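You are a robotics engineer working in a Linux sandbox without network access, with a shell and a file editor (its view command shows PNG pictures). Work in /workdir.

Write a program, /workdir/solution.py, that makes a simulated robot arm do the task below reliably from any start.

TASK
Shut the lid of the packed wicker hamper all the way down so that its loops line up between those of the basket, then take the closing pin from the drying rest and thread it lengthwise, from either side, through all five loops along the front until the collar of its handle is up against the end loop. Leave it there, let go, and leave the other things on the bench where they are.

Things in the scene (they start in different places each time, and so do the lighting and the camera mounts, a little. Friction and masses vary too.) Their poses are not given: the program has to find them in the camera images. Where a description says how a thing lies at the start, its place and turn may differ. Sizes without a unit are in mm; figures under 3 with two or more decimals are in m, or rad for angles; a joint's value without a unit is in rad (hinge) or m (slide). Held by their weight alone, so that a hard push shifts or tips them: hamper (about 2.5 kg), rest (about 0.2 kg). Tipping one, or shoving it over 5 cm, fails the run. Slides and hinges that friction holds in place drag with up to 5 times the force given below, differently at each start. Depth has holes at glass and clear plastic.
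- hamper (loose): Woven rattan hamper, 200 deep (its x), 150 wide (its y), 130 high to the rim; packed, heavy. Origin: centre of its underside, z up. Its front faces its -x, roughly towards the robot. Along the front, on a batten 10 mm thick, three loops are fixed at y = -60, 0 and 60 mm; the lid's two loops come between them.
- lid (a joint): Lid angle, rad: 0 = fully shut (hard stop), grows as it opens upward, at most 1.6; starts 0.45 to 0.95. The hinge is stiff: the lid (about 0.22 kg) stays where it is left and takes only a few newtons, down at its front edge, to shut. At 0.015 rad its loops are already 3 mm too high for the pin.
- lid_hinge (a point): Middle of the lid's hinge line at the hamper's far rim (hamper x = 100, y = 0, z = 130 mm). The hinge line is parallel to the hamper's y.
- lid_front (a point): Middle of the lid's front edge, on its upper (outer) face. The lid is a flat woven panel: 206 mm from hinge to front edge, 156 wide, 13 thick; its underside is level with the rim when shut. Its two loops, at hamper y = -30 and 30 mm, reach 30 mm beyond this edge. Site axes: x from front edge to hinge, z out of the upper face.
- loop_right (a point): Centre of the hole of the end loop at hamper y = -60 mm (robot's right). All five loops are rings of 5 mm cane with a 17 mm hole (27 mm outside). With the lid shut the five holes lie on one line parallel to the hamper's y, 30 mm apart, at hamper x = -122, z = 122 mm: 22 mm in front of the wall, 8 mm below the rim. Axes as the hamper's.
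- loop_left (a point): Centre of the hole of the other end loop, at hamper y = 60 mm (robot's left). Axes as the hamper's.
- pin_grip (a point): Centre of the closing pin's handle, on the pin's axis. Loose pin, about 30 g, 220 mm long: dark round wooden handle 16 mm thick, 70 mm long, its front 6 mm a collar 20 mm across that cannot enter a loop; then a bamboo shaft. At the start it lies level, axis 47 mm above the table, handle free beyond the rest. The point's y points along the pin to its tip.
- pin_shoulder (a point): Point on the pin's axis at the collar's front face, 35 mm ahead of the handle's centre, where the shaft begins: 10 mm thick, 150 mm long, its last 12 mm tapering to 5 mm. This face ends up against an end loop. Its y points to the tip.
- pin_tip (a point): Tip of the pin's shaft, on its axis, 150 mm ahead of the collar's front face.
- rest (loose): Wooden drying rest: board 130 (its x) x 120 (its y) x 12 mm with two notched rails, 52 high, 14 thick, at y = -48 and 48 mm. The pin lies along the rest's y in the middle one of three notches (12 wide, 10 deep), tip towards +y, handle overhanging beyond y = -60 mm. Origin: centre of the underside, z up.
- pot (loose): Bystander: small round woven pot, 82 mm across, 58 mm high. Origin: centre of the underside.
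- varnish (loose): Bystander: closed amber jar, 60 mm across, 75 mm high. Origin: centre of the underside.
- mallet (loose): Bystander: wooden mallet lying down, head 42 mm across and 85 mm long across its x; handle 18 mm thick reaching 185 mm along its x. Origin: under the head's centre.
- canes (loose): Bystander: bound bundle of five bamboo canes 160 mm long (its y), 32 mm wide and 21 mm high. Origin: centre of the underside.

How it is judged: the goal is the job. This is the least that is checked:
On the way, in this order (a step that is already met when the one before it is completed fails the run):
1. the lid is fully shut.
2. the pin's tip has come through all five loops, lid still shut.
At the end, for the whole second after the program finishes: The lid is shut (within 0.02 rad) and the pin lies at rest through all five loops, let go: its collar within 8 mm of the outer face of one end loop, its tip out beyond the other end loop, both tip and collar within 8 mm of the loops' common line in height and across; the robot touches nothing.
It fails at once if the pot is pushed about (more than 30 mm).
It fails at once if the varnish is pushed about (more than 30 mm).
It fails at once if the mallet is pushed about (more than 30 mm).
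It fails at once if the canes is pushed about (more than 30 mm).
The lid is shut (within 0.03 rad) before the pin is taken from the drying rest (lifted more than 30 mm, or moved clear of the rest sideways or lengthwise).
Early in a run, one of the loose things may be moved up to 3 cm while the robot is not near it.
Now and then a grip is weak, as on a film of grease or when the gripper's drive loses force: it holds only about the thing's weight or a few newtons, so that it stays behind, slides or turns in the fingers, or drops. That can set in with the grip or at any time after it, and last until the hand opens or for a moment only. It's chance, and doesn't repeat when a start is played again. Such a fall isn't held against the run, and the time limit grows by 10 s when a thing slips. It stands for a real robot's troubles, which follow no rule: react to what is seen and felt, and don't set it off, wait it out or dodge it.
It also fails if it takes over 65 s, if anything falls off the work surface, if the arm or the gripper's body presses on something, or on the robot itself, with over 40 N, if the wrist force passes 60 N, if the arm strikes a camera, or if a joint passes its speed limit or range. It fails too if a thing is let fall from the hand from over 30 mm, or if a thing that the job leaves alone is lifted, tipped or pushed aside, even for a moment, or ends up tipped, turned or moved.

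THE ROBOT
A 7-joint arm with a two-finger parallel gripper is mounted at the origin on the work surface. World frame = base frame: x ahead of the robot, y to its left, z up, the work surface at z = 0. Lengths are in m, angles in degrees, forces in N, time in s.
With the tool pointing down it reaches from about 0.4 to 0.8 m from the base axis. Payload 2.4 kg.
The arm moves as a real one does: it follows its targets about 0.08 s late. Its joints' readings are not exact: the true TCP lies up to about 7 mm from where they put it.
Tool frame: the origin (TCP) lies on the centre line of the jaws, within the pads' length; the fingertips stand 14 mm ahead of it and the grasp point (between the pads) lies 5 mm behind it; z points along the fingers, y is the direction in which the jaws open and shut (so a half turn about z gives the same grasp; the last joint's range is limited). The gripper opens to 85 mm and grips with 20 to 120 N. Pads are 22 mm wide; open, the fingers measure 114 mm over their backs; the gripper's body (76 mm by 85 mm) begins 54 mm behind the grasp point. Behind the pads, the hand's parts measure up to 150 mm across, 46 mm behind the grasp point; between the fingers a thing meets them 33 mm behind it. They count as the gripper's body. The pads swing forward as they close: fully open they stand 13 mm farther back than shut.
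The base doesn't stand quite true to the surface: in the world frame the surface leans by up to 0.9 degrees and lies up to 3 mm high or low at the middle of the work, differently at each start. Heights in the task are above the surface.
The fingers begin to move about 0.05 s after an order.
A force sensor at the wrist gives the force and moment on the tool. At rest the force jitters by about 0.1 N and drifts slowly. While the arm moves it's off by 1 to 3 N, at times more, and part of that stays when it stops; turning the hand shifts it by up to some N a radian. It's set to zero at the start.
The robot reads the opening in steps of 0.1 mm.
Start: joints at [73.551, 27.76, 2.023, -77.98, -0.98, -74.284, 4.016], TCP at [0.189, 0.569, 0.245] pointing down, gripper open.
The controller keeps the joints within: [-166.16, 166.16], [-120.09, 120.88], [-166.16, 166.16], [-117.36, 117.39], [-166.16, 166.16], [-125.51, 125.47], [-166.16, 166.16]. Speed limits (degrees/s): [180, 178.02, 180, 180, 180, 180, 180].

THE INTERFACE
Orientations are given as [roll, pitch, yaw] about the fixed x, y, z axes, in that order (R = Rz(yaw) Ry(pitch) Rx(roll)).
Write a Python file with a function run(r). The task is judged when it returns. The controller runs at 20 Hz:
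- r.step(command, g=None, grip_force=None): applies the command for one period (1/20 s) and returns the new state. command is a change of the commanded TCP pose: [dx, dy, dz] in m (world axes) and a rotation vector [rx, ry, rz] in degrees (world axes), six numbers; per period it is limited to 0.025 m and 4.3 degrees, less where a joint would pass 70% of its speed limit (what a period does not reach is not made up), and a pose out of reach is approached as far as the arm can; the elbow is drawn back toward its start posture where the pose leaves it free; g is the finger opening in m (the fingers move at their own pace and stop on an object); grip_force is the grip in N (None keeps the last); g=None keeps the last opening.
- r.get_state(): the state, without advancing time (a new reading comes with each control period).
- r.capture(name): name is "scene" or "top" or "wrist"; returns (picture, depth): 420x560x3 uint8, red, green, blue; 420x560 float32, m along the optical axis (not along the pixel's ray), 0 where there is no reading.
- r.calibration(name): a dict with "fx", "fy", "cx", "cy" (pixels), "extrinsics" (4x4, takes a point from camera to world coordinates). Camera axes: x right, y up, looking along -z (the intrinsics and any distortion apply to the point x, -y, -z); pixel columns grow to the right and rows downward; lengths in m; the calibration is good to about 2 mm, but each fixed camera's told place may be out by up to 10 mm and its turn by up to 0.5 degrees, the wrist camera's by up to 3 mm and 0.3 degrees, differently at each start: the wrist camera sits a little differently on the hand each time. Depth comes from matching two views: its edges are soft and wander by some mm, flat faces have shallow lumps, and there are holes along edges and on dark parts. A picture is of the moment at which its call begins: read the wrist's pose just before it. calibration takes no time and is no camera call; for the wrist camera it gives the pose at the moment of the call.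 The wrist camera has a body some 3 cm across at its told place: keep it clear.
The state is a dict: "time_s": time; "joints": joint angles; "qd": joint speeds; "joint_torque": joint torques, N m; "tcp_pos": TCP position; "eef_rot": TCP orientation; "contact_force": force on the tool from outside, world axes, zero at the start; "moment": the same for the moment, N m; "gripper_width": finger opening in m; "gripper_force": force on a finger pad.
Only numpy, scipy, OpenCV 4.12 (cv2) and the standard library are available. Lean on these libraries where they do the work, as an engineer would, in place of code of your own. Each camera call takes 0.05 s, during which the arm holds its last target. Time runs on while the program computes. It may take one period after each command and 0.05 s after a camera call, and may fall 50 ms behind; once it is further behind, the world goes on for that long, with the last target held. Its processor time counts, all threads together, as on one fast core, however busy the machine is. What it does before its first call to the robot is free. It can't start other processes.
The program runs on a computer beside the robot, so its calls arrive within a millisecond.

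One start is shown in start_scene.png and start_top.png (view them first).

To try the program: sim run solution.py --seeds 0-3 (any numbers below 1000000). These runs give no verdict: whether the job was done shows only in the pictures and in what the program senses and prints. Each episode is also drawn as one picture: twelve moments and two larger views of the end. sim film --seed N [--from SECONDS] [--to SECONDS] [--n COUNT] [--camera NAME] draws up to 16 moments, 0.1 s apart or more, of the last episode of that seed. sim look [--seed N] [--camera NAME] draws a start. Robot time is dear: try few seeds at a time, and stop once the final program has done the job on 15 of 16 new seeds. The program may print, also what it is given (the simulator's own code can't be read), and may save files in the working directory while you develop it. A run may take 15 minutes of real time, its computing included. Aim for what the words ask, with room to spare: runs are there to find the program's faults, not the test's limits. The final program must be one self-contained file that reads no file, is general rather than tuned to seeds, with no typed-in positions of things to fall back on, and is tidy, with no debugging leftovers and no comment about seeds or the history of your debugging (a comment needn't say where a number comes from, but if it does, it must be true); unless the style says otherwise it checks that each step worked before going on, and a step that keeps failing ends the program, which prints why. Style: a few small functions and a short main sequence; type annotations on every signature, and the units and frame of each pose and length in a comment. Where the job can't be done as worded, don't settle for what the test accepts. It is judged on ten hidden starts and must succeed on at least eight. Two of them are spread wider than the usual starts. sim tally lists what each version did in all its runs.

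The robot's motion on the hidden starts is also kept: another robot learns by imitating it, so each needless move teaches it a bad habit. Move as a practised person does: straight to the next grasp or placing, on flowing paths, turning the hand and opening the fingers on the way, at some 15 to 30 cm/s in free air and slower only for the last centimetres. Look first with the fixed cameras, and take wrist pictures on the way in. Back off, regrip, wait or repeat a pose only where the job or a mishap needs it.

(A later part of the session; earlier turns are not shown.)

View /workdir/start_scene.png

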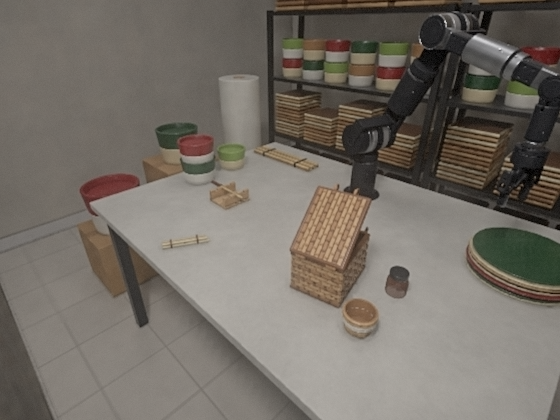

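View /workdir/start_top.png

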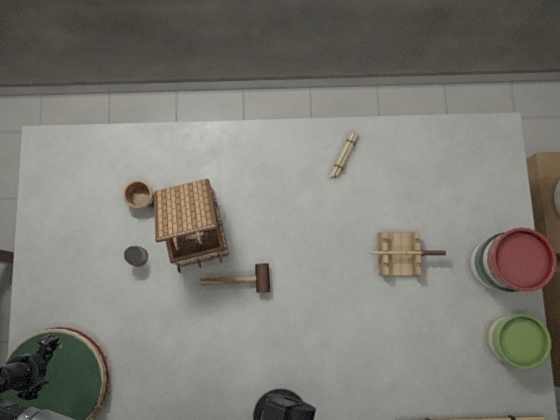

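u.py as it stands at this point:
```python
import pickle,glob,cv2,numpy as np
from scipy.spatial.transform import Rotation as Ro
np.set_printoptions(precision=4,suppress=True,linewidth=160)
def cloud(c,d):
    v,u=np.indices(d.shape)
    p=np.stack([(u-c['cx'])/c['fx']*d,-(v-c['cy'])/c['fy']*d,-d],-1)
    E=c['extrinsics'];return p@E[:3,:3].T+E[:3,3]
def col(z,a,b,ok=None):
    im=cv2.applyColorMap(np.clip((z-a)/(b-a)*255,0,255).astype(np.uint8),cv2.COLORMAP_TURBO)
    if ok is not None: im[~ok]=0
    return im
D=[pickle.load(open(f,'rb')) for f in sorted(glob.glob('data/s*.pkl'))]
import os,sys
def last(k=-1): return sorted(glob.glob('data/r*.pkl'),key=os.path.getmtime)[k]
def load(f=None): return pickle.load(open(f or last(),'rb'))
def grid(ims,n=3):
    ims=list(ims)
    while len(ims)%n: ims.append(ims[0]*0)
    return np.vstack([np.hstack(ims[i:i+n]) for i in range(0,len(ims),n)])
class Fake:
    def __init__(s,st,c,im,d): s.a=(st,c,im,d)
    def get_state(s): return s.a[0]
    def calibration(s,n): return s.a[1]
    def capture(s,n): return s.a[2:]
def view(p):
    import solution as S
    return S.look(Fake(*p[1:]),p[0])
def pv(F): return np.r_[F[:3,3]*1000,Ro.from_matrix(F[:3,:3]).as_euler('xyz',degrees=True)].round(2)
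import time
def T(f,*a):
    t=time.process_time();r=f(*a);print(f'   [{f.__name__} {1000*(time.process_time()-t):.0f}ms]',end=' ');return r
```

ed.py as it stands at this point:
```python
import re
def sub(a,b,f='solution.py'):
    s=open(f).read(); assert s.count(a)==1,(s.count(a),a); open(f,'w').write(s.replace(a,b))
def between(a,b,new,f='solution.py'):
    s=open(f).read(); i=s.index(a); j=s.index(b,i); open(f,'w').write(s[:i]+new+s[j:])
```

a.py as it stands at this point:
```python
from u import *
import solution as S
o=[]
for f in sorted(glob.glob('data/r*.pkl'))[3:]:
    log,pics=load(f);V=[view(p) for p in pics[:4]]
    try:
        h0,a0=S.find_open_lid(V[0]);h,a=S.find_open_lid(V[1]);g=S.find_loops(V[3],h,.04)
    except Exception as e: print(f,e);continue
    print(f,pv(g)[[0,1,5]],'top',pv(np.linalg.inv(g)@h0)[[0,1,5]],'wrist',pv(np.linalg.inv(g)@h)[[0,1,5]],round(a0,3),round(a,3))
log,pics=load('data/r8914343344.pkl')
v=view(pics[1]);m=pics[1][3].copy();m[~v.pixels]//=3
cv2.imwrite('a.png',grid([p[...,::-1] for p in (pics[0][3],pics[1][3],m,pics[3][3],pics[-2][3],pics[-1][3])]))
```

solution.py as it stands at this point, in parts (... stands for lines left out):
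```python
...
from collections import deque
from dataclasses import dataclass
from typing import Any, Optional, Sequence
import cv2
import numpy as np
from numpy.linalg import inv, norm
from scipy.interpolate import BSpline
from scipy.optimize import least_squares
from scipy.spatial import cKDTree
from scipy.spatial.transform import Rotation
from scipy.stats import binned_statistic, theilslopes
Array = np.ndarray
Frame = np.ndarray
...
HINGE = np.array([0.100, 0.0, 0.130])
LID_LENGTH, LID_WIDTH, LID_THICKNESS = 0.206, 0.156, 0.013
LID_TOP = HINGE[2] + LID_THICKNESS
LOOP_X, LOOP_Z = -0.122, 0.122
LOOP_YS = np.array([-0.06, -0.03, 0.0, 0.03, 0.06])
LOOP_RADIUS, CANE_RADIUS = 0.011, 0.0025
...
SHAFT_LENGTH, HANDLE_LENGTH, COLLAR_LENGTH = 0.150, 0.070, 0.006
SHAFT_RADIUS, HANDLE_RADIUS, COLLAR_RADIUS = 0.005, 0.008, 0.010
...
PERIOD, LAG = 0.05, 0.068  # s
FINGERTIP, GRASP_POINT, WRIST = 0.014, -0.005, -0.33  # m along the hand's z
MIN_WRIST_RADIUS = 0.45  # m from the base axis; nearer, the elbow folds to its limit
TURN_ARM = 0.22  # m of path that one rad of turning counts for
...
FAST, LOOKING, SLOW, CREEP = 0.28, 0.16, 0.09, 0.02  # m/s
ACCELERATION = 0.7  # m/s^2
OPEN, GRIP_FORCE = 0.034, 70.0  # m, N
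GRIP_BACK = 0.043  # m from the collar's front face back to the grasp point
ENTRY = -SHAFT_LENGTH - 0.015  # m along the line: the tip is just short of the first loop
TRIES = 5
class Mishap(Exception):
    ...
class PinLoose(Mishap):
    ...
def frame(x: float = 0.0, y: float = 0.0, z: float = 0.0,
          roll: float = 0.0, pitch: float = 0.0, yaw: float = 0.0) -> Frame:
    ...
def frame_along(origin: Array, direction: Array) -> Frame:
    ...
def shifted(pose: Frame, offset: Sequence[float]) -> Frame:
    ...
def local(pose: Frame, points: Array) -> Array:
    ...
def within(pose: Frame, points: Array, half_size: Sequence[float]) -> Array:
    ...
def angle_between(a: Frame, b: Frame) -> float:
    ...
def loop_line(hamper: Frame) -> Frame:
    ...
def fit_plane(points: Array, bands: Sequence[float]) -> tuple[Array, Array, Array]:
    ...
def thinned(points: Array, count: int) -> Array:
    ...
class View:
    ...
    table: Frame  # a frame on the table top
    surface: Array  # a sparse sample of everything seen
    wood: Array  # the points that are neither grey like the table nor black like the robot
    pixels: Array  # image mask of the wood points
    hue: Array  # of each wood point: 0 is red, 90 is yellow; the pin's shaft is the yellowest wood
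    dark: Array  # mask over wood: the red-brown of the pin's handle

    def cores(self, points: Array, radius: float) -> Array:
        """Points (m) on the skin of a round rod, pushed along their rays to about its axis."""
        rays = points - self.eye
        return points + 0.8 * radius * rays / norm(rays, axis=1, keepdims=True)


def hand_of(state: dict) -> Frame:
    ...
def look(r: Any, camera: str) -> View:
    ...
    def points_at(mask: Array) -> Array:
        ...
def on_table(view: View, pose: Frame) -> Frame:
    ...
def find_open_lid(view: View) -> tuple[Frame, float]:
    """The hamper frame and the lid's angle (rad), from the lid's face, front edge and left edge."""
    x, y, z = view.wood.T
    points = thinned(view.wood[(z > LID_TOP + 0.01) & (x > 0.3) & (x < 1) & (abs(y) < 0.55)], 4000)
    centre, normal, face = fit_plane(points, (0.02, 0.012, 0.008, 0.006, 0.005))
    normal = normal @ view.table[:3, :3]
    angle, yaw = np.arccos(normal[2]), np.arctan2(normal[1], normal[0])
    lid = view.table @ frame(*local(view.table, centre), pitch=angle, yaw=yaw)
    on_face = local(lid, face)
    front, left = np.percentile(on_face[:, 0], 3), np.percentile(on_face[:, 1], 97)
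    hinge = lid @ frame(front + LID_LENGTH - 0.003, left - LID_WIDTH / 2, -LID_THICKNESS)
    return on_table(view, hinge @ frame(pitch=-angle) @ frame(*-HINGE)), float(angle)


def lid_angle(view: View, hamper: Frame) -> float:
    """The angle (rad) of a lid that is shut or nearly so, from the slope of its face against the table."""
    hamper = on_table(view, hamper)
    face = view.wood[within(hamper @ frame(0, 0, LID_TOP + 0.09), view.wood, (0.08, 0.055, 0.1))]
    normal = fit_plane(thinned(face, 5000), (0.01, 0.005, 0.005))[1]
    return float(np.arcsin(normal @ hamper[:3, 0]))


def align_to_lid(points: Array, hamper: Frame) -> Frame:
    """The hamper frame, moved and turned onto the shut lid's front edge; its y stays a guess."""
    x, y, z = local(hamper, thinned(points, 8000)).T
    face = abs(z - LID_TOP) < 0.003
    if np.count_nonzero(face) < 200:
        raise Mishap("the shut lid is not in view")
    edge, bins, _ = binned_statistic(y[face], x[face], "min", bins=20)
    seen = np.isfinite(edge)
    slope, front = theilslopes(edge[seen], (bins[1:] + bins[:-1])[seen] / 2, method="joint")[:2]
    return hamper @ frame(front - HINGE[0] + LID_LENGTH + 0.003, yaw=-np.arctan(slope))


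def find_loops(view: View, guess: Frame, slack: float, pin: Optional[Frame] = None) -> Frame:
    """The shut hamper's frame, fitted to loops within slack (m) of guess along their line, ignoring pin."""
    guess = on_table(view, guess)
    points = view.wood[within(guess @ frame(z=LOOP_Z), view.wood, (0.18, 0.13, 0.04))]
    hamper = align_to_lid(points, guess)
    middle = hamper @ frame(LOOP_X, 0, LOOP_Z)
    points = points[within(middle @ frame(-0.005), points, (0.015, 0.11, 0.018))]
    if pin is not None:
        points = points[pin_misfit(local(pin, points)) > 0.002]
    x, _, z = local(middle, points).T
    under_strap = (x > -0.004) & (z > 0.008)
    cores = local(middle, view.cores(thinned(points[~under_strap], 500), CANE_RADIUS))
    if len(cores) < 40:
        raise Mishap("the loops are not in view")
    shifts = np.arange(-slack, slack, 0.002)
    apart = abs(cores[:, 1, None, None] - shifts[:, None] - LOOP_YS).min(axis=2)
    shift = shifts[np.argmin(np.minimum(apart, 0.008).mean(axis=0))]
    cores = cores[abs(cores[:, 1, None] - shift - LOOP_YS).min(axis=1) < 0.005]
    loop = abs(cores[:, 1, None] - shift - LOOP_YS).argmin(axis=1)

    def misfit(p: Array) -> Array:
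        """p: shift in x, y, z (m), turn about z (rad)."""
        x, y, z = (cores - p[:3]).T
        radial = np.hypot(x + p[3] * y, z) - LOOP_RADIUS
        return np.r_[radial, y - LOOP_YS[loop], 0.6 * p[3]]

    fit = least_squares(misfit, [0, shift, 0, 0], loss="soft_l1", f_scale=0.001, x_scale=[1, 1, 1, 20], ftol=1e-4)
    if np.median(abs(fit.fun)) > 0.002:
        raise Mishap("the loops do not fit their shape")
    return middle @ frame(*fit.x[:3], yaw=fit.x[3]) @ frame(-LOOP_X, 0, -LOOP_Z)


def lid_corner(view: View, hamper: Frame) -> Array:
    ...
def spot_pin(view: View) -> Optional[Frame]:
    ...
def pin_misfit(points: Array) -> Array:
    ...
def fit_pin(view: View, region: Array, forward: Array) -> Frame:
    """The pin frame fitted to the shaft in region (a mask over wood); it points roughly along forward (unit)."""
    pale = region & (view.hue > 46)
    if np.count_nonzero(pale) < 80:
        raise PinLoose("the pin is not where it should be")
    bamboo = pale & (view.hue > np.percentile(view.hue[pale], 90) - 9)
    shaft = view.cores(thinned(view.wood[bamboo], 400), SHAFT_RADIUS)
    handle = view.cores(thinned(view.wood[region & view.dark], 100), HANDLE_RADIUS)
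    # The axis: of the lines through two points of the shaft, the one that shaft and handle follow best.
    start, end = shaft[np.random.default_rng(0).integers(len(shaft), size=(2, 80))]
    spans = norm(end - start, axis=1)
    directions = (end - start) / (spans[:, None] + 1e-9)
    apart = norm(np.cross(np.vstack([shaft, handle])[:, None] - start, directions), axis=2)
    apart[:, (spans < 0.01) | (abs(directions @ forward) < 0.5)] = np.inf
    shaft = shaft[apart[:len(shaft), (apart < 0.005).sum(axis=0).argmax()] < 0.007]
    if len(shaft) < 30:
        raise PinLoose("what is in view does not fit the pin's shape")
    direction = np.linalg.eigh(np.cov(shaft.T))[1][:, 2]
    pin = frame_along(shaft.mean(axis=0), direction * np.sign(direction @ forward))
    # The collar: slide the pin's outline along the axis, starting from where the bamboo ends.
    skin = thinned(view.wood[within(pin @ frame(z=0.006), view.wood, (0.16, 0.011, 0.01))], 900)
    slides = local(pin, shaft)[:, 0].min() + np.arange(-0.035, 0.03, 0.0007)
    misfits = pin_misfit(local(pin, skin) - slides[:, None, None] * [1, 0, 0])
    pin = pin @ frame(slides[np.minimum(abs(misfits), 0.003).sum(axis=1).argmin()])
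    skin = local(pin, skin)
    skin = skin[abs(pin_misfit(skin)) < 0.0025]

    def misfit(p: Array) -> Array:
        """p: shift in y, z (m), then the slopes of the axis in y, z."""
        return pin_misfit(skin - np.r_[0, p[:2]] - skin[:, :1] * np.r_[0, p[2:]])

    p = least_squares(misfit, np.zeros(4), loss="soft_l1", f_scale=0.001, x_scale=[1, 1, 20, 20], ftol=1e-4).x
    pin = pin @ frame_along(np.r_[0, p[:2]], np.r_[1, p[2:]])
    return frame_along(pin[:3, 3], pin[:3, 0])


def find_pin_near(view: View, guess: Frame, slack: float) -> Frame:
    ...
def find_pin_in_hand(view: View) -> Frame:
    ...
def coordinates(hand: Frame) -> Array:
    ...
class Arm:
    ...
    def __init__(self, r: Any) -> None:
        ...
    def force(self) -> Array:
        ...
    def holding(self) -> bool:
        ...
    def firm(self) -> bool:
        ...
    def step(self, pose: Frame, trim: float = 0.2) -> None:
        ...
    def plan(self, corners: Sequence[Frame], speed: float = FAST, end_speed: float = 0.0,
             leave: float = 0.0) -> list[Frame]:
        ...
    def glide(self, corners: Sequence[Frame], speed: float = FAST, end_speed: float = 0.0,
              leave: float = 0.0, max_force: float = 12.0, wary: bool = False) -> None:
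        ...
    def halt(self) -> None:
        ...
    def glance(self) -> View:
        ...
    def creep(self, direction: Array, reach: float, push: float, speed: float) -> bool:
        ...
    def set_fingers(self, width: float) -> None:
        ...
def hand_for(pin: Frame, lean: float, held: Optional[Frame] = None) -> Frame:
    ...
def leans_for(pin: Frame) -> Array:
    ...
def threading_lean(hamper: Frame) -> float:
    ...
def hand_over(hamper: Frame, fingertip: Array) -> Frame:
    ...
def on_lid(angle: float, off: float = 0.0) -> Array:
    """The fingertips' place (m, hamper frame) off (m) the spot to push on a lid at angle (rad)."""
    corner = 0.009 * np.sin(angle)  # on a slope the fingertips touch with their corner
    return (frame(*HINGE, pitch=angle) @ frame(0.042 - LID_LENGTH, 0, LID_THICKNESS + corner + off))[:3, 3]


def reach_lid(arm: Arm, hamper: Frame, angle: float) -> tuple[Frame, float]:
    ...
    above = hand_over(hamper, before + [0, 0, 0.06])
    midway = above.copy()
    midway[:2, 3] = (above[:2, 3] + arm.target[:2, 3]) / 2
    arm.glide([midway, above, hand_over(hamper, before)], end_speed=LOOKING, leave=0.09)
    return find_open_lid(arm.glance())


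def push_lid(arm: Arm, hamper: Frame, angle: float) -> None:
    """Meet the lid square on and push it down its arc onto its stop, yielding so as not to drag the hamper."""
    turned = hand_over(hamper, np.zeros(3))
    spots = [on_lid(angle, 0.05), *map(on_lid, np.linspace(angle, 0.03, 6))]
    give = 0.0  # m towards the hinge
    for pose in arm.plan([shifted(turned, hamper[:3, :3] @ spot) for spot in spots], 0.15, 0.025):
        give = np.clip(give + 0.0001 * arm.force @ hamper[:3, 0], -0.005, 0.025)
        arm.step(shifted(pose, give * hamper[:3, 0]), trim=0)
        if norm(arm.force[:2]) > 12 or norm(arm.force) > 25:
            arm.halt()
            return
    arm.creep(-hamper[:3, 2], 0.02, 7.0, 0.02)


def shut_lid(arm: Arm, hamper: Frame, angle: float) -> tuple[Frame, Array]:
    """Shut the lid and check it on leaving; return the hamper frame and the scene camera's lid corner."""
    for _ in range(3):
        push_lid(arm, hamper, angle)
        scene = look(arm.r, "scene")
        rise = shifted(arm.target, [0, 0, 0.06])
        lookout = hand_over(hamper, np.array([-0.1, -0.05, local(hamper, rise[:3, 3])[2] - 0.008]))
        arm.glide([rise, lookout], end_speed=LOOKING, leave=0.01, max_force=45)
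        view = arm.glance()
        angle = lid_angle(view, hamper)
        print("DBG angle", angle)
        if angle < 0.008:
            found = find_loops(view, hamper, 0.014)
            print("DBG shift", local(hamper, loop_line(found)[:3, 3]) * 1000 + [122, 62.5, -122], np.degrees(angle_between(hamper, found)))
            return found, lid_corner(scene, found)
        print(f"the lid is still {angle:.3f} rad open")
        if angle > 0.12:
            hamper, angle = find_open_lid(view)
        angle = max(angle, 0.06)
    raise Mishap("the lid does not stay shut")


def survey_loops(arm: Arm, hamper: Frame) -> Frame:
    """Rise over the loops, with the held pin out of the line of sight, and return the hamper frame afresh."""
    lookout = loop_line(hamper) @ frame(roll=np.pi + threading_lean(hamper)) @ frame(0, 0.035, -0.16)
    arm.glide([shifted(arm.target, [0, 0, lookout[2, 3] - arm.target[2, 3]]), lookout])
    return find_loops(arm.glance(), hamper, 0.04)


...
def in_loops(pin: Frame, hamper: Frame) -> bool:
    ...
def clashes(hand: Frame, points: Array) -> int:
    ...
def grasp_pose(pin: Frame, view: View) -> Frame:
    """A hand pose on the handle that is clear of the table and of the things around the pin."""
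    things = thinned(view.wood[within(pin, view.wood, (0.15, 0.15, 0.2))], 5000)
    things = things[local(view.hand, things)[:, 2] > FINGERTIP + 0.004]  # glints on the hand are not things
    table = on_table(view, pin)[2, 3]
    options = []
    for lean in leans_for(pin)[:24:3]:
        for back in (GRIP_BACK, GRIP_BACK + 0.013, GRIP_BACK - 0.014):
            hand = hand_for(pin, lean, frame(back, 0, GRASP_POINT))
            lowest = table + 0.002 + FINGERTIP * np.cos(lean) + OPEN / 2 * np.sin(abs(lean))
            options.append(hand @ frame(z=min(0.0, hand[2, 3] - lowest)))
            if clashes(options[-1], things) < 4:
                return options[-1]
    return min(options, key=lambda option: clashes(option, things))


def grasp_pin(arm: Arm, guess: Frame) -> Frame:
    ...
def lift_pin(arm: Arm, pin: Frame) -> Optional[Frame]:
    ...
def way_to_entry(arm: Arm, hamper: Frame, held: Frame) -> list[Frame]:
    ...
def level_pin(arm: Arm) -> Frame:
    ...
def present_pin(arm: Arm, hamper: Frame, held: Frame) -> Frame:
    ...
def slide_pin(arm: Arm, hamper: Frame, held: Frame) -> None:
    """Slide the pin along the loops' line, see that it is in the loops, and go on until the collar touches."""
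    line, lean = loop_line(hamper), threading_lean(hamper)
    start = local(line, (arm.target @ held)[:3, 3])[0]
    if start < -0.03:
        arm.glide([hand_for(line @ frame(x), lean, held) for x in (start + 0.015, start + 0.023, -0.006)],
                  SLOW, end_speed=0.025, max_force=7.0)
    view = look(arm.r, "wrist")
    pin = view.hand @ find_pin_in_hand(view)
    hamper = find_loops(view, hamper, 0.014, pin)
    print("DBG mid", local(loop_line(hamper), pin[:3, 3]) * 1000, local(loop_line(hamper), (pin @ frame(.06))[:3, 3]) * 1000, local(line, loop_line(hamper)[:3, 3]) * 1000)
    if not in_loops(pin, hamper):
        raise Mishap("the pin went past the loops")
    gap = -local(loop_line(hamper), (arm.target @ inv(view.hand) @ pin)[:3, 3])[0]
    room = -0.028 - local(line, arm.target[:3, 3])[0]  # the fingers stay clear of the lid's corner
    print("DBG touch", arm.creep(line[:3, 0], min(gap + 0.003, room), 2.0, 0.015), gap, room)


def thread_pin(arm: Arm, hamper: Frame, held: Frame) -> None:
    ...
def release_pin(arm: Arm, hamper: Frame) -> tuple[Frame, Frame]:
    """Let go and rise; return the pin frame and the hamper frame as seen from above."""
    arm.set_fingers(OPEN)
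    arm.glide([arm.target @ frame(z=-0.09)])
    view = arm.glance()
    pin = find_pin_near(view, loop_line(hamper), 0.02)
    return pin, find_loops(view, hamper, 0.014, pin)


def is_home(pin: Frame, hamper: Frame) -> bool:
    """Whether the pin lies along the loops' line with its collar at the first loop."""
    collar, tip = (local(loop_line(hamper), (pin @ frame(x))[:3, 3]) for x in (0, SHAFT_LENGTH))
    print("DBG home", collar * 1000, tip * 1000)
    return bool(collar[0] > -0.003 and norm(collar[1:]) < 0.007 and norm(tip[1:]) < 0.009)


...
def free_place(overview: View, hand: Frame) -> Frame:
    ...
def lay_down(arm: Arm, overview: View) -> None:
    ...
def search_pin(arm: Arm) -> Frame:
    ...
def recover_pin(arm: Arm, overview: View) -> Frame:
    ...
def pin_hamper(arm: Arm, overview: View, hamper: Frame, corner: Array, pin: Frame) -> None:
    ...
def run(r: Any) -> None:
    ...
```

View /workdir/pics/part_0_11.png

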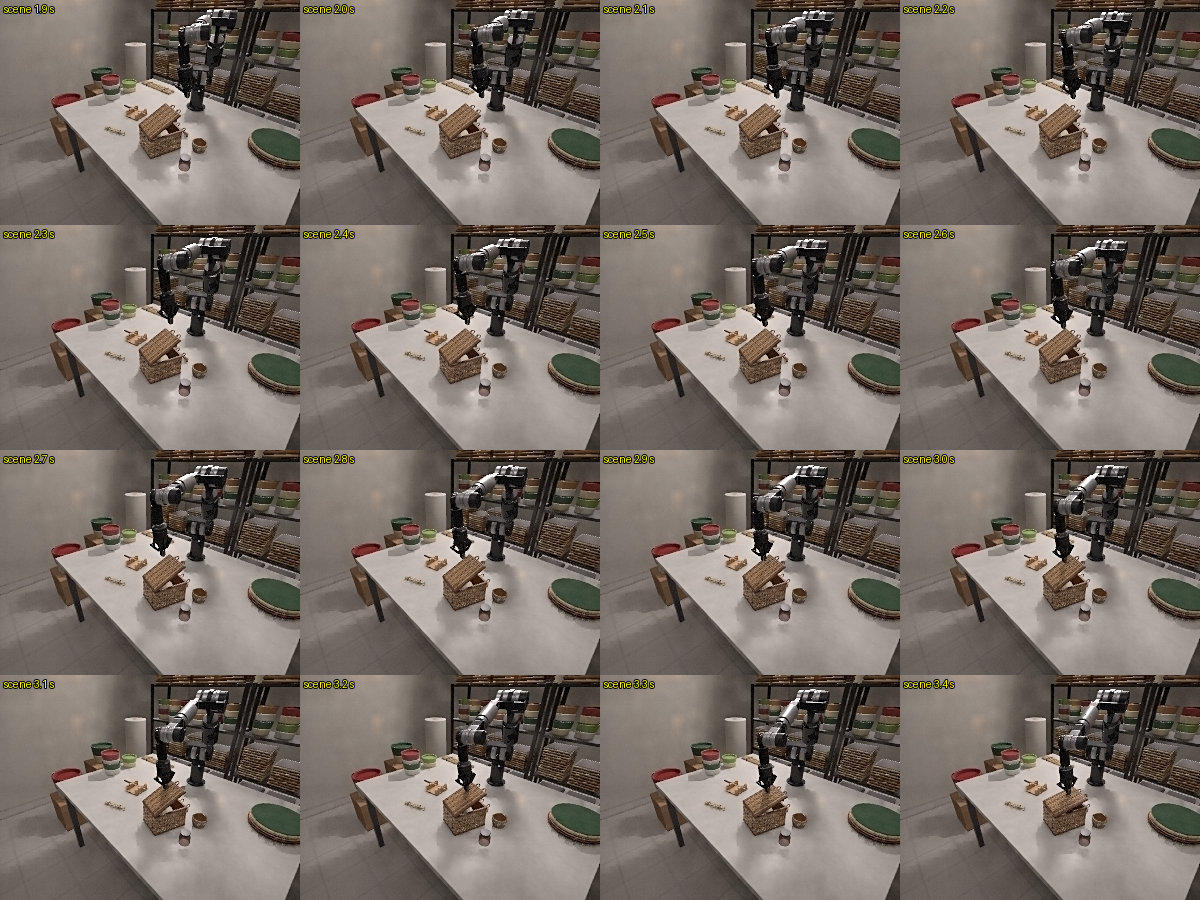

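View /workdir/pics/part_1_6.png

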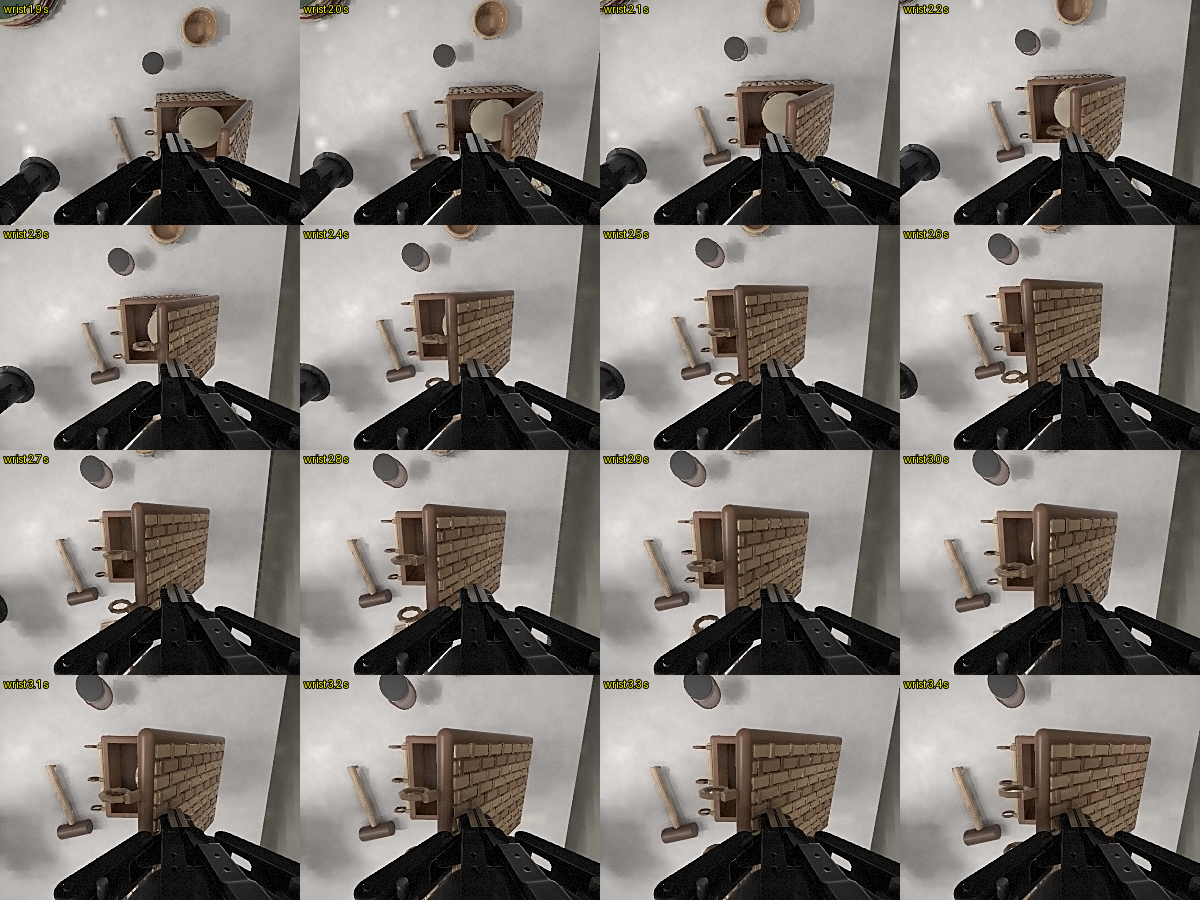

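```bash
cd /workdir; cat > a.py <<'E'
from u import *
import subprocess,solution as S
for seed,f in ((5,'8004559147'),(6,'8782598158'),(7,'8125052415'),(10,'8852326195'),(11,'8914343344')):
    p=subprocess.run(f'sim film --seed {seed} --from 2.0 --to 3.5 --n 16 --camera scene',shell=True,capture_output=True,text=True).stdout.split()[-1]
    im=cv2.imread(p).astype(np.float32);tiles=[im[225*(i//4):225*(i//4+1),300*(i%4):300*(i%4+1)] for i in range(16)]
    log,pics=load(f'data/r{f}.pkl');h,a=S.find_open_lid(view(pics[1]));c=[q for q in pics if q[0]=='scene'][0][2]
    q=S.local(c['extrinsics'],(h@S.frame(.08,.06,.03))[:3,3]);u=int((c['cx']+c['fx']*q[0]/-q[2])*300/560);v=int((c['cy']-c['fy']*q[1]/-q[2])*300/560)
    s=np.s_[v-8:v+14,u-25:u+25]
    print(seed,[round(float(abs(t[s]-tiles[0][s]).mean())) for t in tiles])
    t=np.array([x['time_s'] for x in log]);lid=h@S.frame(*S.HINGE,pitch=a)@S.frame(0,0,.013)
    P=[log[abs(t-2-.1*i).argmin()]['tcp_pos'] for i in range(16)]
    print('  off lid',[round(1000*S.local(lid,x)[2]) for x in P]);print('  origin',[round(1000*np.linalg.norm(x-h[:3,3])) for x in P])
E
python3 a.py
```

```text
5 [0, 1, 1, 1, 1, 1, 1, 1, 1, 1, 1, 1, 1, 1, 1, 1]
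  off lid [58, 63, 66, 67, 68, 67, 60, 50, 36, 22, 8, -7, -21, -35, -48, -58]
  origin [357, 345, 334, 326, 319, 311, 298, 284, 268, 253, 241, 229, 218, 207, 196, 187]
6 [0, 1, 1, 3, 3, 3, 4, 18, 18, 18, 18, 18, 18, 17, 17, 17]
  off lid [-4, 13, 28, 38, 47, 55, 61, 65, 65, 56, 41, 27, 14, 0, -14, -28]
  origin [377, 371, 365, 360, 356, 353, 348, 340, 330, 316, 303, 294, 285, 276, 267, 257]
7 [0, 1, 1, 1, 1, 1, 1, 12, 12, 12, 12, 12, 12, 12, 12, 12]
  off lid [29, 39, 48, 53, 55, 59, 61, 58, 49, 37, 24, 10, -6, -21, -35, -49]
  origin [387, 375, 363, 352, 348, 336, 329, 318, 303, 288, 273, 259, 247, 236, 225, 214]
10 [0, 0, 0, 0, 0, 1, 1, 1, 1, 1, 1, 17, 17, 17, 17, 17]
  off lid [13, 28, 42, 55, 63, 69, 75, 78, 75, 67, 53, 37, 22, 8, -6, -21]
  origin [383, 373, 363, 355, 348, 343, 339, 332, 320, 306, 290, 276, 266, 256, 246, 235]
11 [0, 0, 0, 1, 1, 1, 1, 20, 20, 20, 20, 20, 20, 20, 20, 20]
  off lid [65, 73, 79, 81, 84, 82, 77, 69, 56, 40, 25, 10, -4, -19, -33, -47]
  origin [353, 344, 333, 330, 324, 314, 302, 288, 273, 258, 246, 234, 224, 212, 200, 188]
```

```bash
cd /workdir; sim film --seed 5 --from 3.4 --to 4.9 --n 16 --camera scene; sim film --seed 5 --from 1.9 --to 4.9 --n 16 --camera top
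```

```text
picture: /workdir/pics/part_7_5.png
picture: /workdir/pics/part_8_5.png
```

View /workdir/pics/part_7_5.png

```bash
cd /workdir; cat > a.py <<'E'
from u import *
import solution as S
for p in ('pics/part_2_5.png','pics/part_7_5.png'):
    im=cv2.imread(p).astype(np.float32);tiles=[im[225*(i//4):225*(i//4+1),300*(i%4):300*(i%4+1)] for i in range(16)]
    s=np.s_[130:155,130:180];print([round(float(abs(t[s]-tiles[0][s]).mean())) for t in tiles])
log,pics=load('data/r8004559147.pkl')
for s in log:
    if 2.8<s['time_s']<4.3: print(round(s['time_s'],2),s['tcp_pos'],s['contact_force'].round(1))
E
python3 a.py
```

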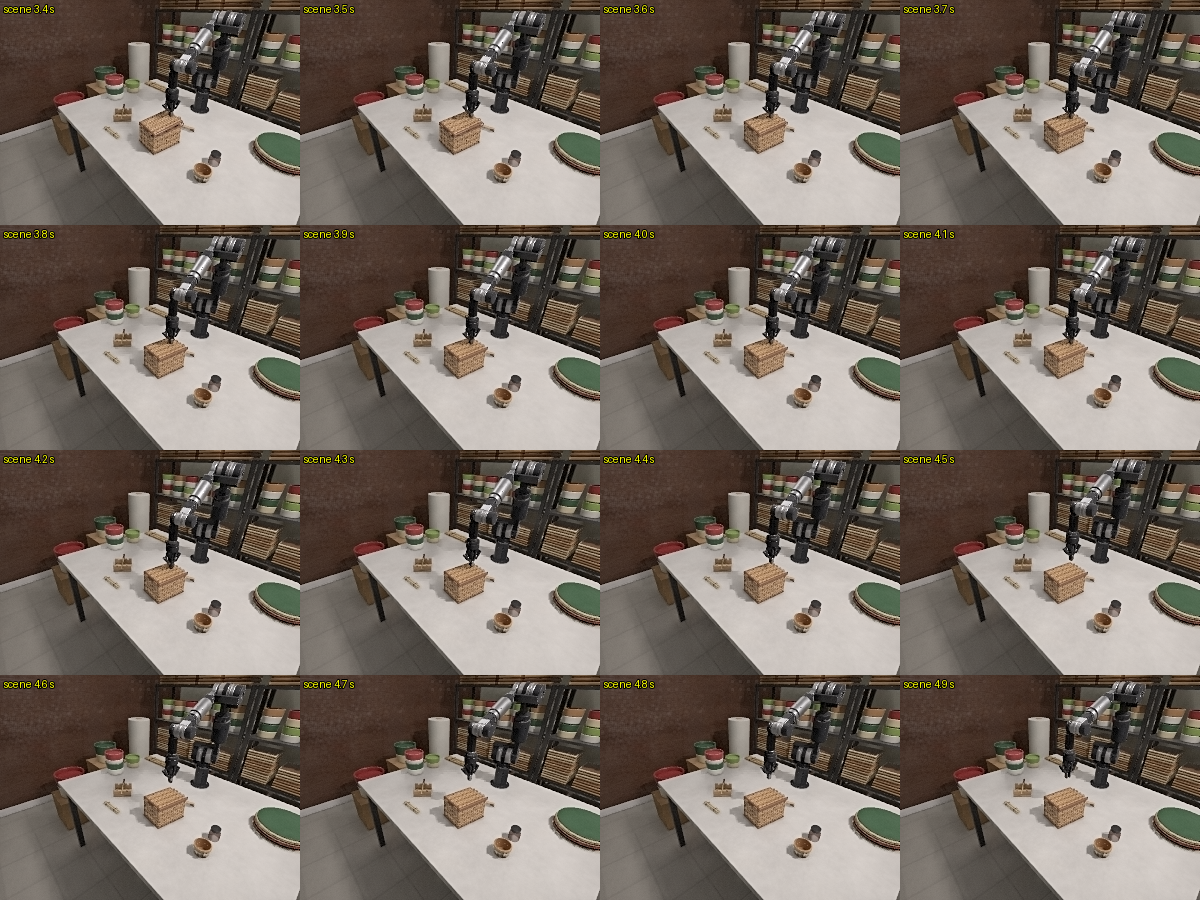

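```text
[0, 1, 1, 1, 1, 1, 1, 1, 1, 1, 1, 2, 3, 3, 3, 4]
[0, 2, 26, 26, 26, 26, 26, 26, 26, 26, 26, 26, 26, 26, 26, 26]
2.85 [0.5138 0.0953 0.2529] [ 0.2 -0.1 -0.1]
2.9 [0.513  0.0955 0.2454] [ 0.7 -0.4 -0.1]
2.95 [0.5116 0.0958 0.2383] [-0.5  0.2  6.9]
3.0 [0.5091 0.096  0.2317] [-2.2  0.1  8. ]
3.05 [0.5058 0.0964 0.2248] [-1.8  1.2  6.1]
3.1 [0.5025 0.0969 0.218 ] [-0.8  1.   5.8]
3.15 [0.4996 0.0973 0.2113] [0.5 0.1 4.9]
3.2 [0.497  0.0977 0.2048] [2.3 0.3 5. ]
3.25 [0.4949 0.0981 0.1985] [1.9 0.4 5.3]
3.3 [0.493  0.0984 0.1919] [1.6 0.3 5.8]
3.35 [0.4912 0.0987 0.185 ] [2.  0.3 4.7]
3.4 [0.4898 0.099  0.1783] [ 2.  -1.   3.6]
3.45 [0.4887 0.0992 0.1727] [ 2.4 -2.1  3.6]
3.5 [0.4881 0.0994 0.1684] [ 2.9 -2.5  3.3]
3.55 [0.4878 0.0995 0.1653] [ 3.  -3.2  3.8]
3.6 [0.4871 0.0998 0.1629] [ 1.3 -3.   5.1]
3.65 [0.4869 0.0998 0.1613] [ 0.  -2.6  5.1]
3.7 [0.4868 0.0999 0.1602] [-0.5 -3.4  5.5]
3.75 [0.4867 0.0999 0.1592] [-1.  -3.3  5.6]
3.8 [0.4866 0.0999 0.1583] [-1.3 -3.4  5.6]
3.85 [0.4865 0.1    0.1573] [-1.7 -3.5  5.5]
3.9 [0.4865 0.1    0.1564] [-1.8 -2.9  5.4]
3.95 [0.4865 0.0999 0.156 ] [-4.7 -2.5 23.1]
4.05 [0.4866 0.1    0.1559] [-7.6 -2.7 28.1]
4.1 [0.4866 0.1    0.1561] [-4.9 -2.9 11.3]
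4.15 [0.4865 0.1004 0.1571] [ 0.5 -0.1 -0.7]
4.2 [0.4851 0.1006 0.1598] [-0.2 -0.  -1.2]
4.25 [0.484  0.1003 0.1656] [ 0.1  0.3 -0.9]
```

```bash
cd /workdir; python3 - <<'E'
from ed import *
sub("(0.08, 0.055, 0.1)","(0.06, 0.04, 0.1)")
between('def align_to_lid','    middle = hamper @','''def align_to_lid(view: View, hamper: Frame) -> Frame:
    """The hamper frame, moved and turned so that the shut lid's front edge and sides are where they are seen."""
    face = view.wood[within(hamper @ frame(z=LID_TOP + 0.002), view.wood, (0.16, 0.13, 0.005))]
    if len(face) < 500:
        raise Mishap("the shut lid is not in view")
    face = thinned(face, 8000)
    x, y, _ = local(hamper, face).T
    edge, bins, _ = binned_statistic(y, x, "min", bins=20)
    seen = np.isfinite(edge)
    slope, front = theilslopes(edge[seen], (bins[1:] + bins[:-1])[seen] / 2, method="joint")[:2]
    hamper = hamper @ frame(front - HINGE[0] + LID_LENGTH + 0.002, yaw=-np.arctan(slope))
    # Sideways: the face must lie on the lid, and the rays that reach lower things must pass beside it.
    eye, lower = local(hamper, view.eye), local(hamper, view.surface)
    lower = lower[lower[:, 2] < LID_TOP - 0.02]
    passing = eye + (lower - eye) * (LID_TOP - eye[2]) / (lower[:, 2:] - eye[2])
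    shifts = np.arange(-0.06, 0.06, 0.001)
    counts = []
    for x, y, _ in (local(hamper, face).T, passing.T):
        ends = np.searchsorted(np.sort(y[abs(x) < 0.08]), [shifts - LID_WIDTH / 2, shifts + LID_WIDTH / 2])
        counts.append(ends[1] - ends[0])
    return hamper @ frame(y=shifts[np.argmax(counts[0] - counts[1])])


def find_loops(view: View, guess: Frame, pin: Optional[Frame] = None) -> Frame:
    """The frame of the shut hamper near guess, fitted to its loops; a pin among them is left out."""
    hamper = align_to_lid(view, on_table(view, guess))
''')
between('    points = points[within(middle','    def misfit','''    points = view.wood[within(middle @ frame(-0.005), view.wood, (0.015, 0.07, 0.018))]
    if pin is not None:
        points = points[pin_misfit(local(pin, points)) > 0.002]
    x, y, z = local(middle, points).T
    under_strap = (x > -0.004) & (z > 0.008)
    on_loops = (abs(y[:, None] - LOOP_YS).min(axis=1) < 0.007) & ~under_strap
    cores = local(middle, view.cores(thinned(points[on_loops], 500), CANE_RADIUS))
    if len(cores) < 40:
        raise Mishap("the loops are not in view")
    loop = abs(cores[:, 1, None] - LOOP_YS).argmin(axis=1)

''')
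sub("misfit, [0, shift, 0, 0],","misfit, np.zeros(4),")
s=open('solution.py').read()
s=s.replace("hamper, 0.014, pin)","hamper, pin)").replace("hamper, 0.014)","hamper)").replace("hamper, 0.04)","hamper)");open('solution.py','w').write(s)
sub("frame(0.042 - LID_LENGTH","frame(0.05 - LID_LENGTH")
between('def push_lid','def survey_loops','''def push_lid(arm: Arm, hamper: Frame, angle: float) -> bool:
    """Meet the lid square on and push it down its arc onto its stop; False if the hand is held up on the way."""
    turned = hand_over(hamper, np.zeros(3))
    spots = [on_lid(angle, 0.05), *map(on_lid, np.linspace(angle, 0.03, 6))]
    give = 0.0  # m towards the hinge: the hand yields so as not to drag the hamper
    for pose in arm.plan([shifted(turned, hamper[:3, :3] @ spot) for spot in spots], 0.15, 0.025):
        give = np.clip(give + 0.0001 * arm.force @ hamper[:3, 0], -0.003, 0.02)
        arm.step(shifted(pose, give * hamper[:3, 0]), trim=0)
        if norm(arm.force[:2]) > 14 or norm(arm.force) > 25:
            arm.halt()
            return bool(local(hamper, arm.target[:3, 3])[2] < LID_TOP + FINGERTIP + 0.01)
    return arm.creep(-hamper[:3, 2], 0.02, 7.0, 0.02)


def shut_lid(arm: Arm, hamper: Frame, angle: float) -> tuple[Frame, Array]:
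    """Shut the lid and check it on leaving; return the hamper frame and the scene camera's lid corner."""
    for _ in range(3):
        down = push_lid(arm, hamper, angle)
        scene = look(arm.r, "scene")
        way = [shifted(arm.target, [0, 0, 0.06])]
        if down:
            way.append(hand_over(hamper, np.array([-0.1, -0.05, LID_TOP + 0.065])))
        arm.glide(way, end_speed=LOOKING if down else 0.0, leave=0.01, max_force=45)
        view = arm.glance()
        angle = lid_angle(view, hamper)
        print("DBG angle", angle)
        if angle < 0.008:
            found = find_loops(view, hamper)
            print("DBG shift", local(hamper, loop_line(found)[:3, 3]) * 1000 + [122, 62.5, -122], np.degrees(angle_between(hamper, found)))
            return found, lid_corner(scene, found)
        print(f"the lid is still {angle:.3f} rad open")
        if angle > 0.12:
            hamper, angle = find_open_lid(view)
        angle = max(angle, 0.06)
    raise Mishap("the lid does not stay shut")


''')
E
cat > a.py <<'E'
from u import *
import solution as S
rng=np.random.default_rng(0)
for f in sorted(glob.glob('data/r*.pkl'))[3:]:
    if '805077' in f: continue
    log,pics=load(f);V=[view(p) for p in pics[:4]]
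    h,a=S.find_open_lid(V[1]);g=S.find_loops(V[3],h);al=S.align_to_lid(V[3],S.on_table(V[3],h))
    e=[]
    for k in range(8):
        q=g@S.frame(.036*np.cos(k*.785),.036*np.sin(k*.785),yaw=rng.uniform(-.08,.08));e.append(np.r_[pv(np.linalg.inv(S.loop_line(g))@S.loop_line(S.find_loops(V[3],q)))[[0,1,2,5]],1000*S.lid_angle(V[3],q)])
    print(f,pv(g)[[0,1,5]],'align',pv(np.linalg.inv(g)@al)[:3],'worst',abs(np.array(e)).max(0).round(1))
    W=[p for p in pics if p[0]=='wrist']
    if '844776' in f: continue
    for p in W[-3:-1]:
        v=view(p);L=S.loop_line(g);pin=S.find_pin_near(v,L,.02);g2=T(S.find_loops,v,g@S.frame(y=-.03),pin);print('      ',pv(np.linalg.inv(L)@S.loop_line(g2))[[0,1,2,5]],pv(np.linalg.inv(S.loop_line(g2))@pin)[:3])
E
OMP_NUM_THREADS=1 python3 a.py
```

```text
data/r7809086079.pkl [628.34  85.59  16.22] align [ 0.33  0.55 -0.55] worst [0.1 0.3 0.1 0.3 2.2]
   [find_loops 18ms]        [-0.85  0.    0.04 -0.12] [-6.72 -0.26  0.42]
   [find_loops 19ms]        [-0.43  1.38 -0.72 -0.42] [-1.49 -0.1  -3.04]
data/r7811334785.pkl [595.38 133.8    3.56] align [ 0.32  0.23 -0.63] worst [0.1 0.2 0.1 0.2 1.1]
   [find_loops 19ms]        [-0.75 -0.1  -0.45 -0.27] [-6.83 -0.24  0.85]
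   [find_loops 19ms]        [-0.07  0.27 -0.43 -0.26] [-0.7   0.02 -3.48]
data/r7811701795.pkl [620.24  20.47 -13.72] align [ 0.4   0.88 -0.46] worst [ 0.   0.2  0.1  0.2 53.4]
   [find_loops 19ms]        [-0.78 -0.43 -0.1  -0.15] [-6.9  -0.71  1.17]
   [find_loops 17ms]        [-0.17  0.6  -0.52 -0.07] [ 0.04 -1.   -3.28]
data/r7816239014.pkl [612.7  122.61 -13.48] align [ 0.13  0.73 -1.  ] worst [0.  0.1 0.  0.2 1.5]
   [find_loops 19ms]        [-0.51 -0.38  0.4  -0.18] [-7.55  0.19 -0.4 ]
   [find_loops 15ms]        [-0.14  0.12 -0.13 -0.12] [ 0.64  0.46 -3.54]
data/r8004559147.pkl [539.89 106.88  -6.81] align [ 1.12  0.2  -0.63] worst [ 0.   0.2  0.   0.2 56.4]
   [find_loops 20ms]        [-0.18  0.32 -0.52 -0.27] [ 0.74  0.96 -3.86]
   [find_loops 17ms]        [ 0.08  0.37 -0.11 -0.25] [ 1.67  1.02 -3.82]
data/r8125052415.pkl [562.52  54.52  -8.56] align [ 0.34 -0.36 -0.39] worst [  0.    0.1   0.    0.1 102.6]
   [find_loops 19ms]        [-1.16  0.14 -0.66 -0.41] [-6.72 -0.33  0.82]
   [find_loops 20ms]        [-1.17 -0.12 -0.08 -0.02] [-1.58  0.01 -3.7 ]
data/r8447769304.pkl [589.11 178.66  -3.44] align [ 0.16  0.76 -0.79] worst [0.  0.  0.  0.1 1. ]
data/r8543058236.pkl [510.21 265.01  10.34] align [ 0.66 -0.12 -0.37] worst [0.  0.2 0.  0.2 1.8]
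   [find_loops 18ms]        [-1.17  0.21 -0.66 -0.29] [-6.39 -0.66  0.7 ]
   [find_loops 20ms]        [-0.88  0.21 -0.45 -0.17] [-0.52 -0.72 -3.46]
data/r8648199227.pkl [576.67 116.67  10.34] align [ 0.19  0.63 -1.08] worst [ 0.1  0.3  0.1  0.4 12.5]
   [find_loops 19ms]        [-2.6  -0.25  0.49 -0.78] [-5.81 -0.59 -1.3 ]
   [find_loops 18ms]        [-0.86 -0.7   1.38 -0.39] [-0.8  -0.45 -3.27]
data/r8782598158.pkl [589.11 178.66  -3.44] align [ 0.16  0.76 -0.79] worst [0.1 0.1 0.  0.1 1.4]
   [find_loops 18ms]        [-0.47 -0.1  -0.51 -0.08] [-6.93 -0.01  0.43]
   [find_loops 16ms]        [-0.12  0.08 -0.27 -0.16] [ 2.04  0.78 -3.46]
data/r8852326195.pkl [611.54  92.67 -11.09] align [ 0.77 -0.15 -0.62] worst [0.2 0.2 0.1 0.2 0.9]
   [find_loops 15ms]        [-1.06  0.01 -0.45 -0.17] [-6.26 -0.15  0.52]
   [find_loops 18ms]        [-0.85  0.03 -0.13 -0.14] [ 0.9   1.21 -3.56]
data/r8914343344.pkl [576.48 174.26 -15.48] align [ 1.1  -1.36 -0.78] worst [ 0.   0.1  0.   0.1 41.9]
   [find_loops 16ms]        [-0.47 -0.03  0.35  0.54] [-37.48   0.81  -1.26]
   [find_loops 16ms]        [-0.26 -0.41  0.27  0.49] [-27.69   1.28  -6.34]
```

```bash
cd /workdir; python3 - <<'E'
from ed import *
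sub('''    def cores(''','''    def off_hand(self, points: Array) -> Array:
        """The points (m) that are not on the hand, whose glints can look like wood."""
        return points[~within(self.hand @ frame(z=FINGERTIP - 0.095), points, (0.05, 0.09, 0.1))]

    def cores(''')
sub("    things = things[local(view.hand, things)[:, 2] > FINGERTIP + 0.004]  # glints on the hand are not things\n","")
sub("things = thinned(view.wood[within(pin, view.wood, (0.15, 0.15, 0.2))], 5000)","things = view.off_hand(thinned(view.wood[within(pin, view.wood, (0.15, 0.15, 0.2))], 5000))")
sub("fit_plane(thinned(face, 5000), (0.01,","fit_plane(view.off_hand(thinned(face, 5000)), (0.01,")
sub("fit_plane(points, (0.02, 0.012,","fit_plane(view.off_hand(points), (0.02, 0.012,")
sub("collar[0] > -0.003 and norm(collar[1:]) < 0.007","collar[0] > -0.004 and norm(collar[1:]) < 0.007")
E
OMP_NUM_THREADS=1 python3 a.py | grep worst; cat solution.py rec.py > dev.py; sim run dev.py --seeds 11-18 | grep -vE "DBG (held|corner)|drawn|printed"
```

```text
data/r7809086079.pkl [628.34  85.59  16.22] align [ 0.33  0.55 -0.55] worst [0.1 0.3 0.1 0.3 2.2]
data/r7811334785.pkl [595.38 133.8    3.56] align [ 0.32  0.23 -0.63] worst [0.1 0.2 0.1 0.2 1.1]
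data/r7811701795.pkl [620.24  20.47 -13.72] align [ 0.4   0.88 -0.46] worst [0.  0.2 0.1 0.2 1.7]
data/r7816239014.pkl [612.7  122.61 -13.48] align [ 0.13  0.73 -1.  ] worst [0.  0.1 0.  0.2 1.5]
data/r8004559147.pkl [539.89 106.88  -6.81] align [ 1.12  0.2  -0.63] worst [0.  0.2 0.  0.2 1. ]
data/r8125052415.pkl [562.52  54.52  -8.56] align [ 0.34 -0.36 -0.39] worst [0.  0.1 0.  0.1 1.1]
data/r8447769304.pkl [589.11 178.66  -3.44] align [ 0.16  0.76 -0.79] worst [0.  0.  0.  0.1 1. ]
data/r8543058236.pkl [510.21 265.01  10.34] align [ 0.66 -0.12 -0.37] worst [0.  0.2 0.  0.2 1.8]
data/r8648199227.pkl [576.67 116.67  10.34] align [ 0.19  0.63 -1.08] worst [0.1 0.3 0.1 0.4 1.9]
data/r8782598158.pkl [589.11 178.66  -3.44] align [ 0.16  0.76 -0.79] worst [0.1 0.1 0.  0.1 1.4]
data/r8852326195.pkl [611.54  92.67 -11.09] align [ 0.77 -0.15 -0.62] worst [0.2 0.2 0.1 0.2 0.9]
data/r8914343344.pkl [576.48 174.26 -15.48] align [ 1.1  -1.36 -0.78] worst [0.  0.1 0.  0.1 1.5]
seed 11: ran (14.7 s)
  peaks (forces smoothed over 0.04 s; joint_speed as a share of its limit): {'wrist_N': 22.15, 'joint_speed': 0.25}
    DBG angle -0.0008190955819418927
    DBG shift [-15.1   25.57   0.78] 0.710018447061984
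    DBG pin [  5.58 -15.53   1.74] 0.08057092693903274
    DBG mid [-7.36 -0.28 -0.02] [52.64 -0.27  0.02] [-0.07  0.4   0.  ]
    DBG touch True 0.005499537011454695 0.020875651140290153
    DBG home [-0.34  0.72 -3.51] [149.66   0.6   -3.27]
    done: the lid is shut and the pin is home
    saved data/r9257878230.pkl
seed 12: ran (15.65 s)
  peaks (forces smoothed over 0.04 s; joint_speed as a share of its limit): {'wrist_N': 18.12, 'joint_speed': 0.25}
    DBG angle -0.0006554465995611365
    DBG shift [-15.56  10.26   0.6 ] 0.2424369324513759
    DBG pin [-1.41  1.2   9.05] 4.414079008330183
    DBG mid [-8.24 -0.13  0.09] [51.76  0.81  0.09] [-0.08  0.05 -0.14]
    DBG touch True 0.006320965395661777 0.02106964388624877
    DBG home [-1.88 -1.14 -3.53] [148.09   1.61  -3.  ]
    done: the lid is shut and the pin is home
    saved data/r9252426810.pkl
seed 13: ran (14.4 s)
  peaks (forces smoothed over 0.04 s; joint_speed as a share of its limit): {'wrist_N': 22.86, 'joint_speed': 0.3}
    DBG angle -0.0007223407469360531
    DBG shift [-0.68  3.2   0.06] 1.4749705792817815
    DBG pin [5.27 5.6  2.13] 1.0024180401074911
    DBG mid [-6.5  -0.79  0.99] [53.5  -0.38  1.06] [-1.47  0.15 -0.14]
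    DBG touch True 0.004781824759989723 0.020224104172721597
    DBG home [-1.21 -0.67 -3.67] [148.79  -0.96  -3.44]
    done: the lid is shut and the pin is home
    saved data/r9248886992.pkl
seed 14: ran (14.0 s)
  peaks (forces smoothed over 0.04 s; joint_speed as a share of its limit): {'wrist_N': 22.1, 'joint_speed': 0.27}
    DBG angle -0.00016120894017343022
    DBG shift [ 2.42 -0.32  2.16] 0.22753954483498784
    DBG pin [-1.41 -3.3   1.09] 1.1231771402004946
    DBG mid [-6.65  0.47 -0.41] [53.35  0.6  -0.37] [-0.85 -0.53  0.55]
    DBG touch True 0.004852278357295736 0.020231992375582628
    DBG home [ 2.1   0.99 -3.47] [152.07  -2.18  -3.19]
    done: the lid is shut and the pin is home
    saved data/r9247164733.pkl
seed 15: ran (15.25 s)
  peaks (forces smoothed over 0.04 s; joint_speed as a share of its limit): {'wrist_N': 20.01, 'joint_speed': 0.19}
    DBG angle 5.976076740104853e-05
    DBG shift [15.27 23.56  0.21] 0.8299459453975888
    DBG pin [ 4.73 -2.05 -6.54] 0.8933706309689236
    DBG mid [-7.86  0.85  0.52] [52.14  1.09  0.46] [ 0.12 -0.84 -0.55]
    DBG touch True 0.006011799962030995 0.020557520631098367
    DBG home [ 0.77  1.28 -3.62] [150.76  -0.42  -3.32]
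    done: the lid is shut and the pin is home
    saved data/r9310485256.pkl
seed 16: ran (14.5 s)
  peaks (forces smoothed over 0.04 s; joint_speed as a share of its limit): {'wrist_N': 23.07, 'joint_speed': 0.27}
    DBG angle -0.0003680680073588889
    DBG shift [1.83 2.03 0.6 ] 0.43650228064409413
    DBG pin [15.2  -9.83 10.54] 0.5331698218864418
    DBG mid [-7.34 -0.17  0.61] [52.66  0.05  0.62] [-0.74 -0.26 -0.08]
    DBG touch True 0.005526715002856463 0.021192555946894984
    DBG home [-1.37 -0.45 -3.48] [148.63  -0.82  -3.25]
    done: the lid is shut and the pin is home
    saved data/r9302382722.pkl
seed 17: ran (14.75 s)
  peaks (forces smoothed over 0.04 s; joint_speed as a share of its limit): {'wrist_N': 21.92, 'joint_speed': 0.23}
    DBG angle 0.0011318636270043322
    DBG shift [  3.25 -14.24   0.72] 0.7743878925523305
    DBG pin [ -3.26 -12.19   0.79] 1.8383831135263746
    DBG mid [-6.38  0.05  0.48] [53.62  0.61  0.52] [-1.19  0.18 -0.61]
    DBG touch True 0.004580001734533398 0.020166366691074387
    DBG home [ 0.88  0.87 -3.48] [150.86  -1.91  -3.08]
    done: the lid is shut and the pin is home
    saved data/r9304562695.pkl
seed 18: ran (15.05 s)
  peaks (forces smoothed over 0.04 s; joint_speed as a share of its limit): {'wrist_N': 20.16, 'joint_speed': 0.22}
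    DBG angle 0.00022750516037876636
    DBG shift [1.26 4.3  0.07] 0.04961717945986288
    DBG pin [0.59 4.7  5.5 ] 2.819033946599051
    DBG mid [-7.18 -0.13  0.01] [52.82  0.87 -0.11] [-0.95  0.05 -0.15]
    DBG touch True 0.005250828666457934 0.020624478569966253
    DBG home [ 1.77  0.56 -3.78] [151.77  -0.14  -3.28]
    done: the lid is shut and the pin is home
    saved data/r9322889456.pkl
8 run
```

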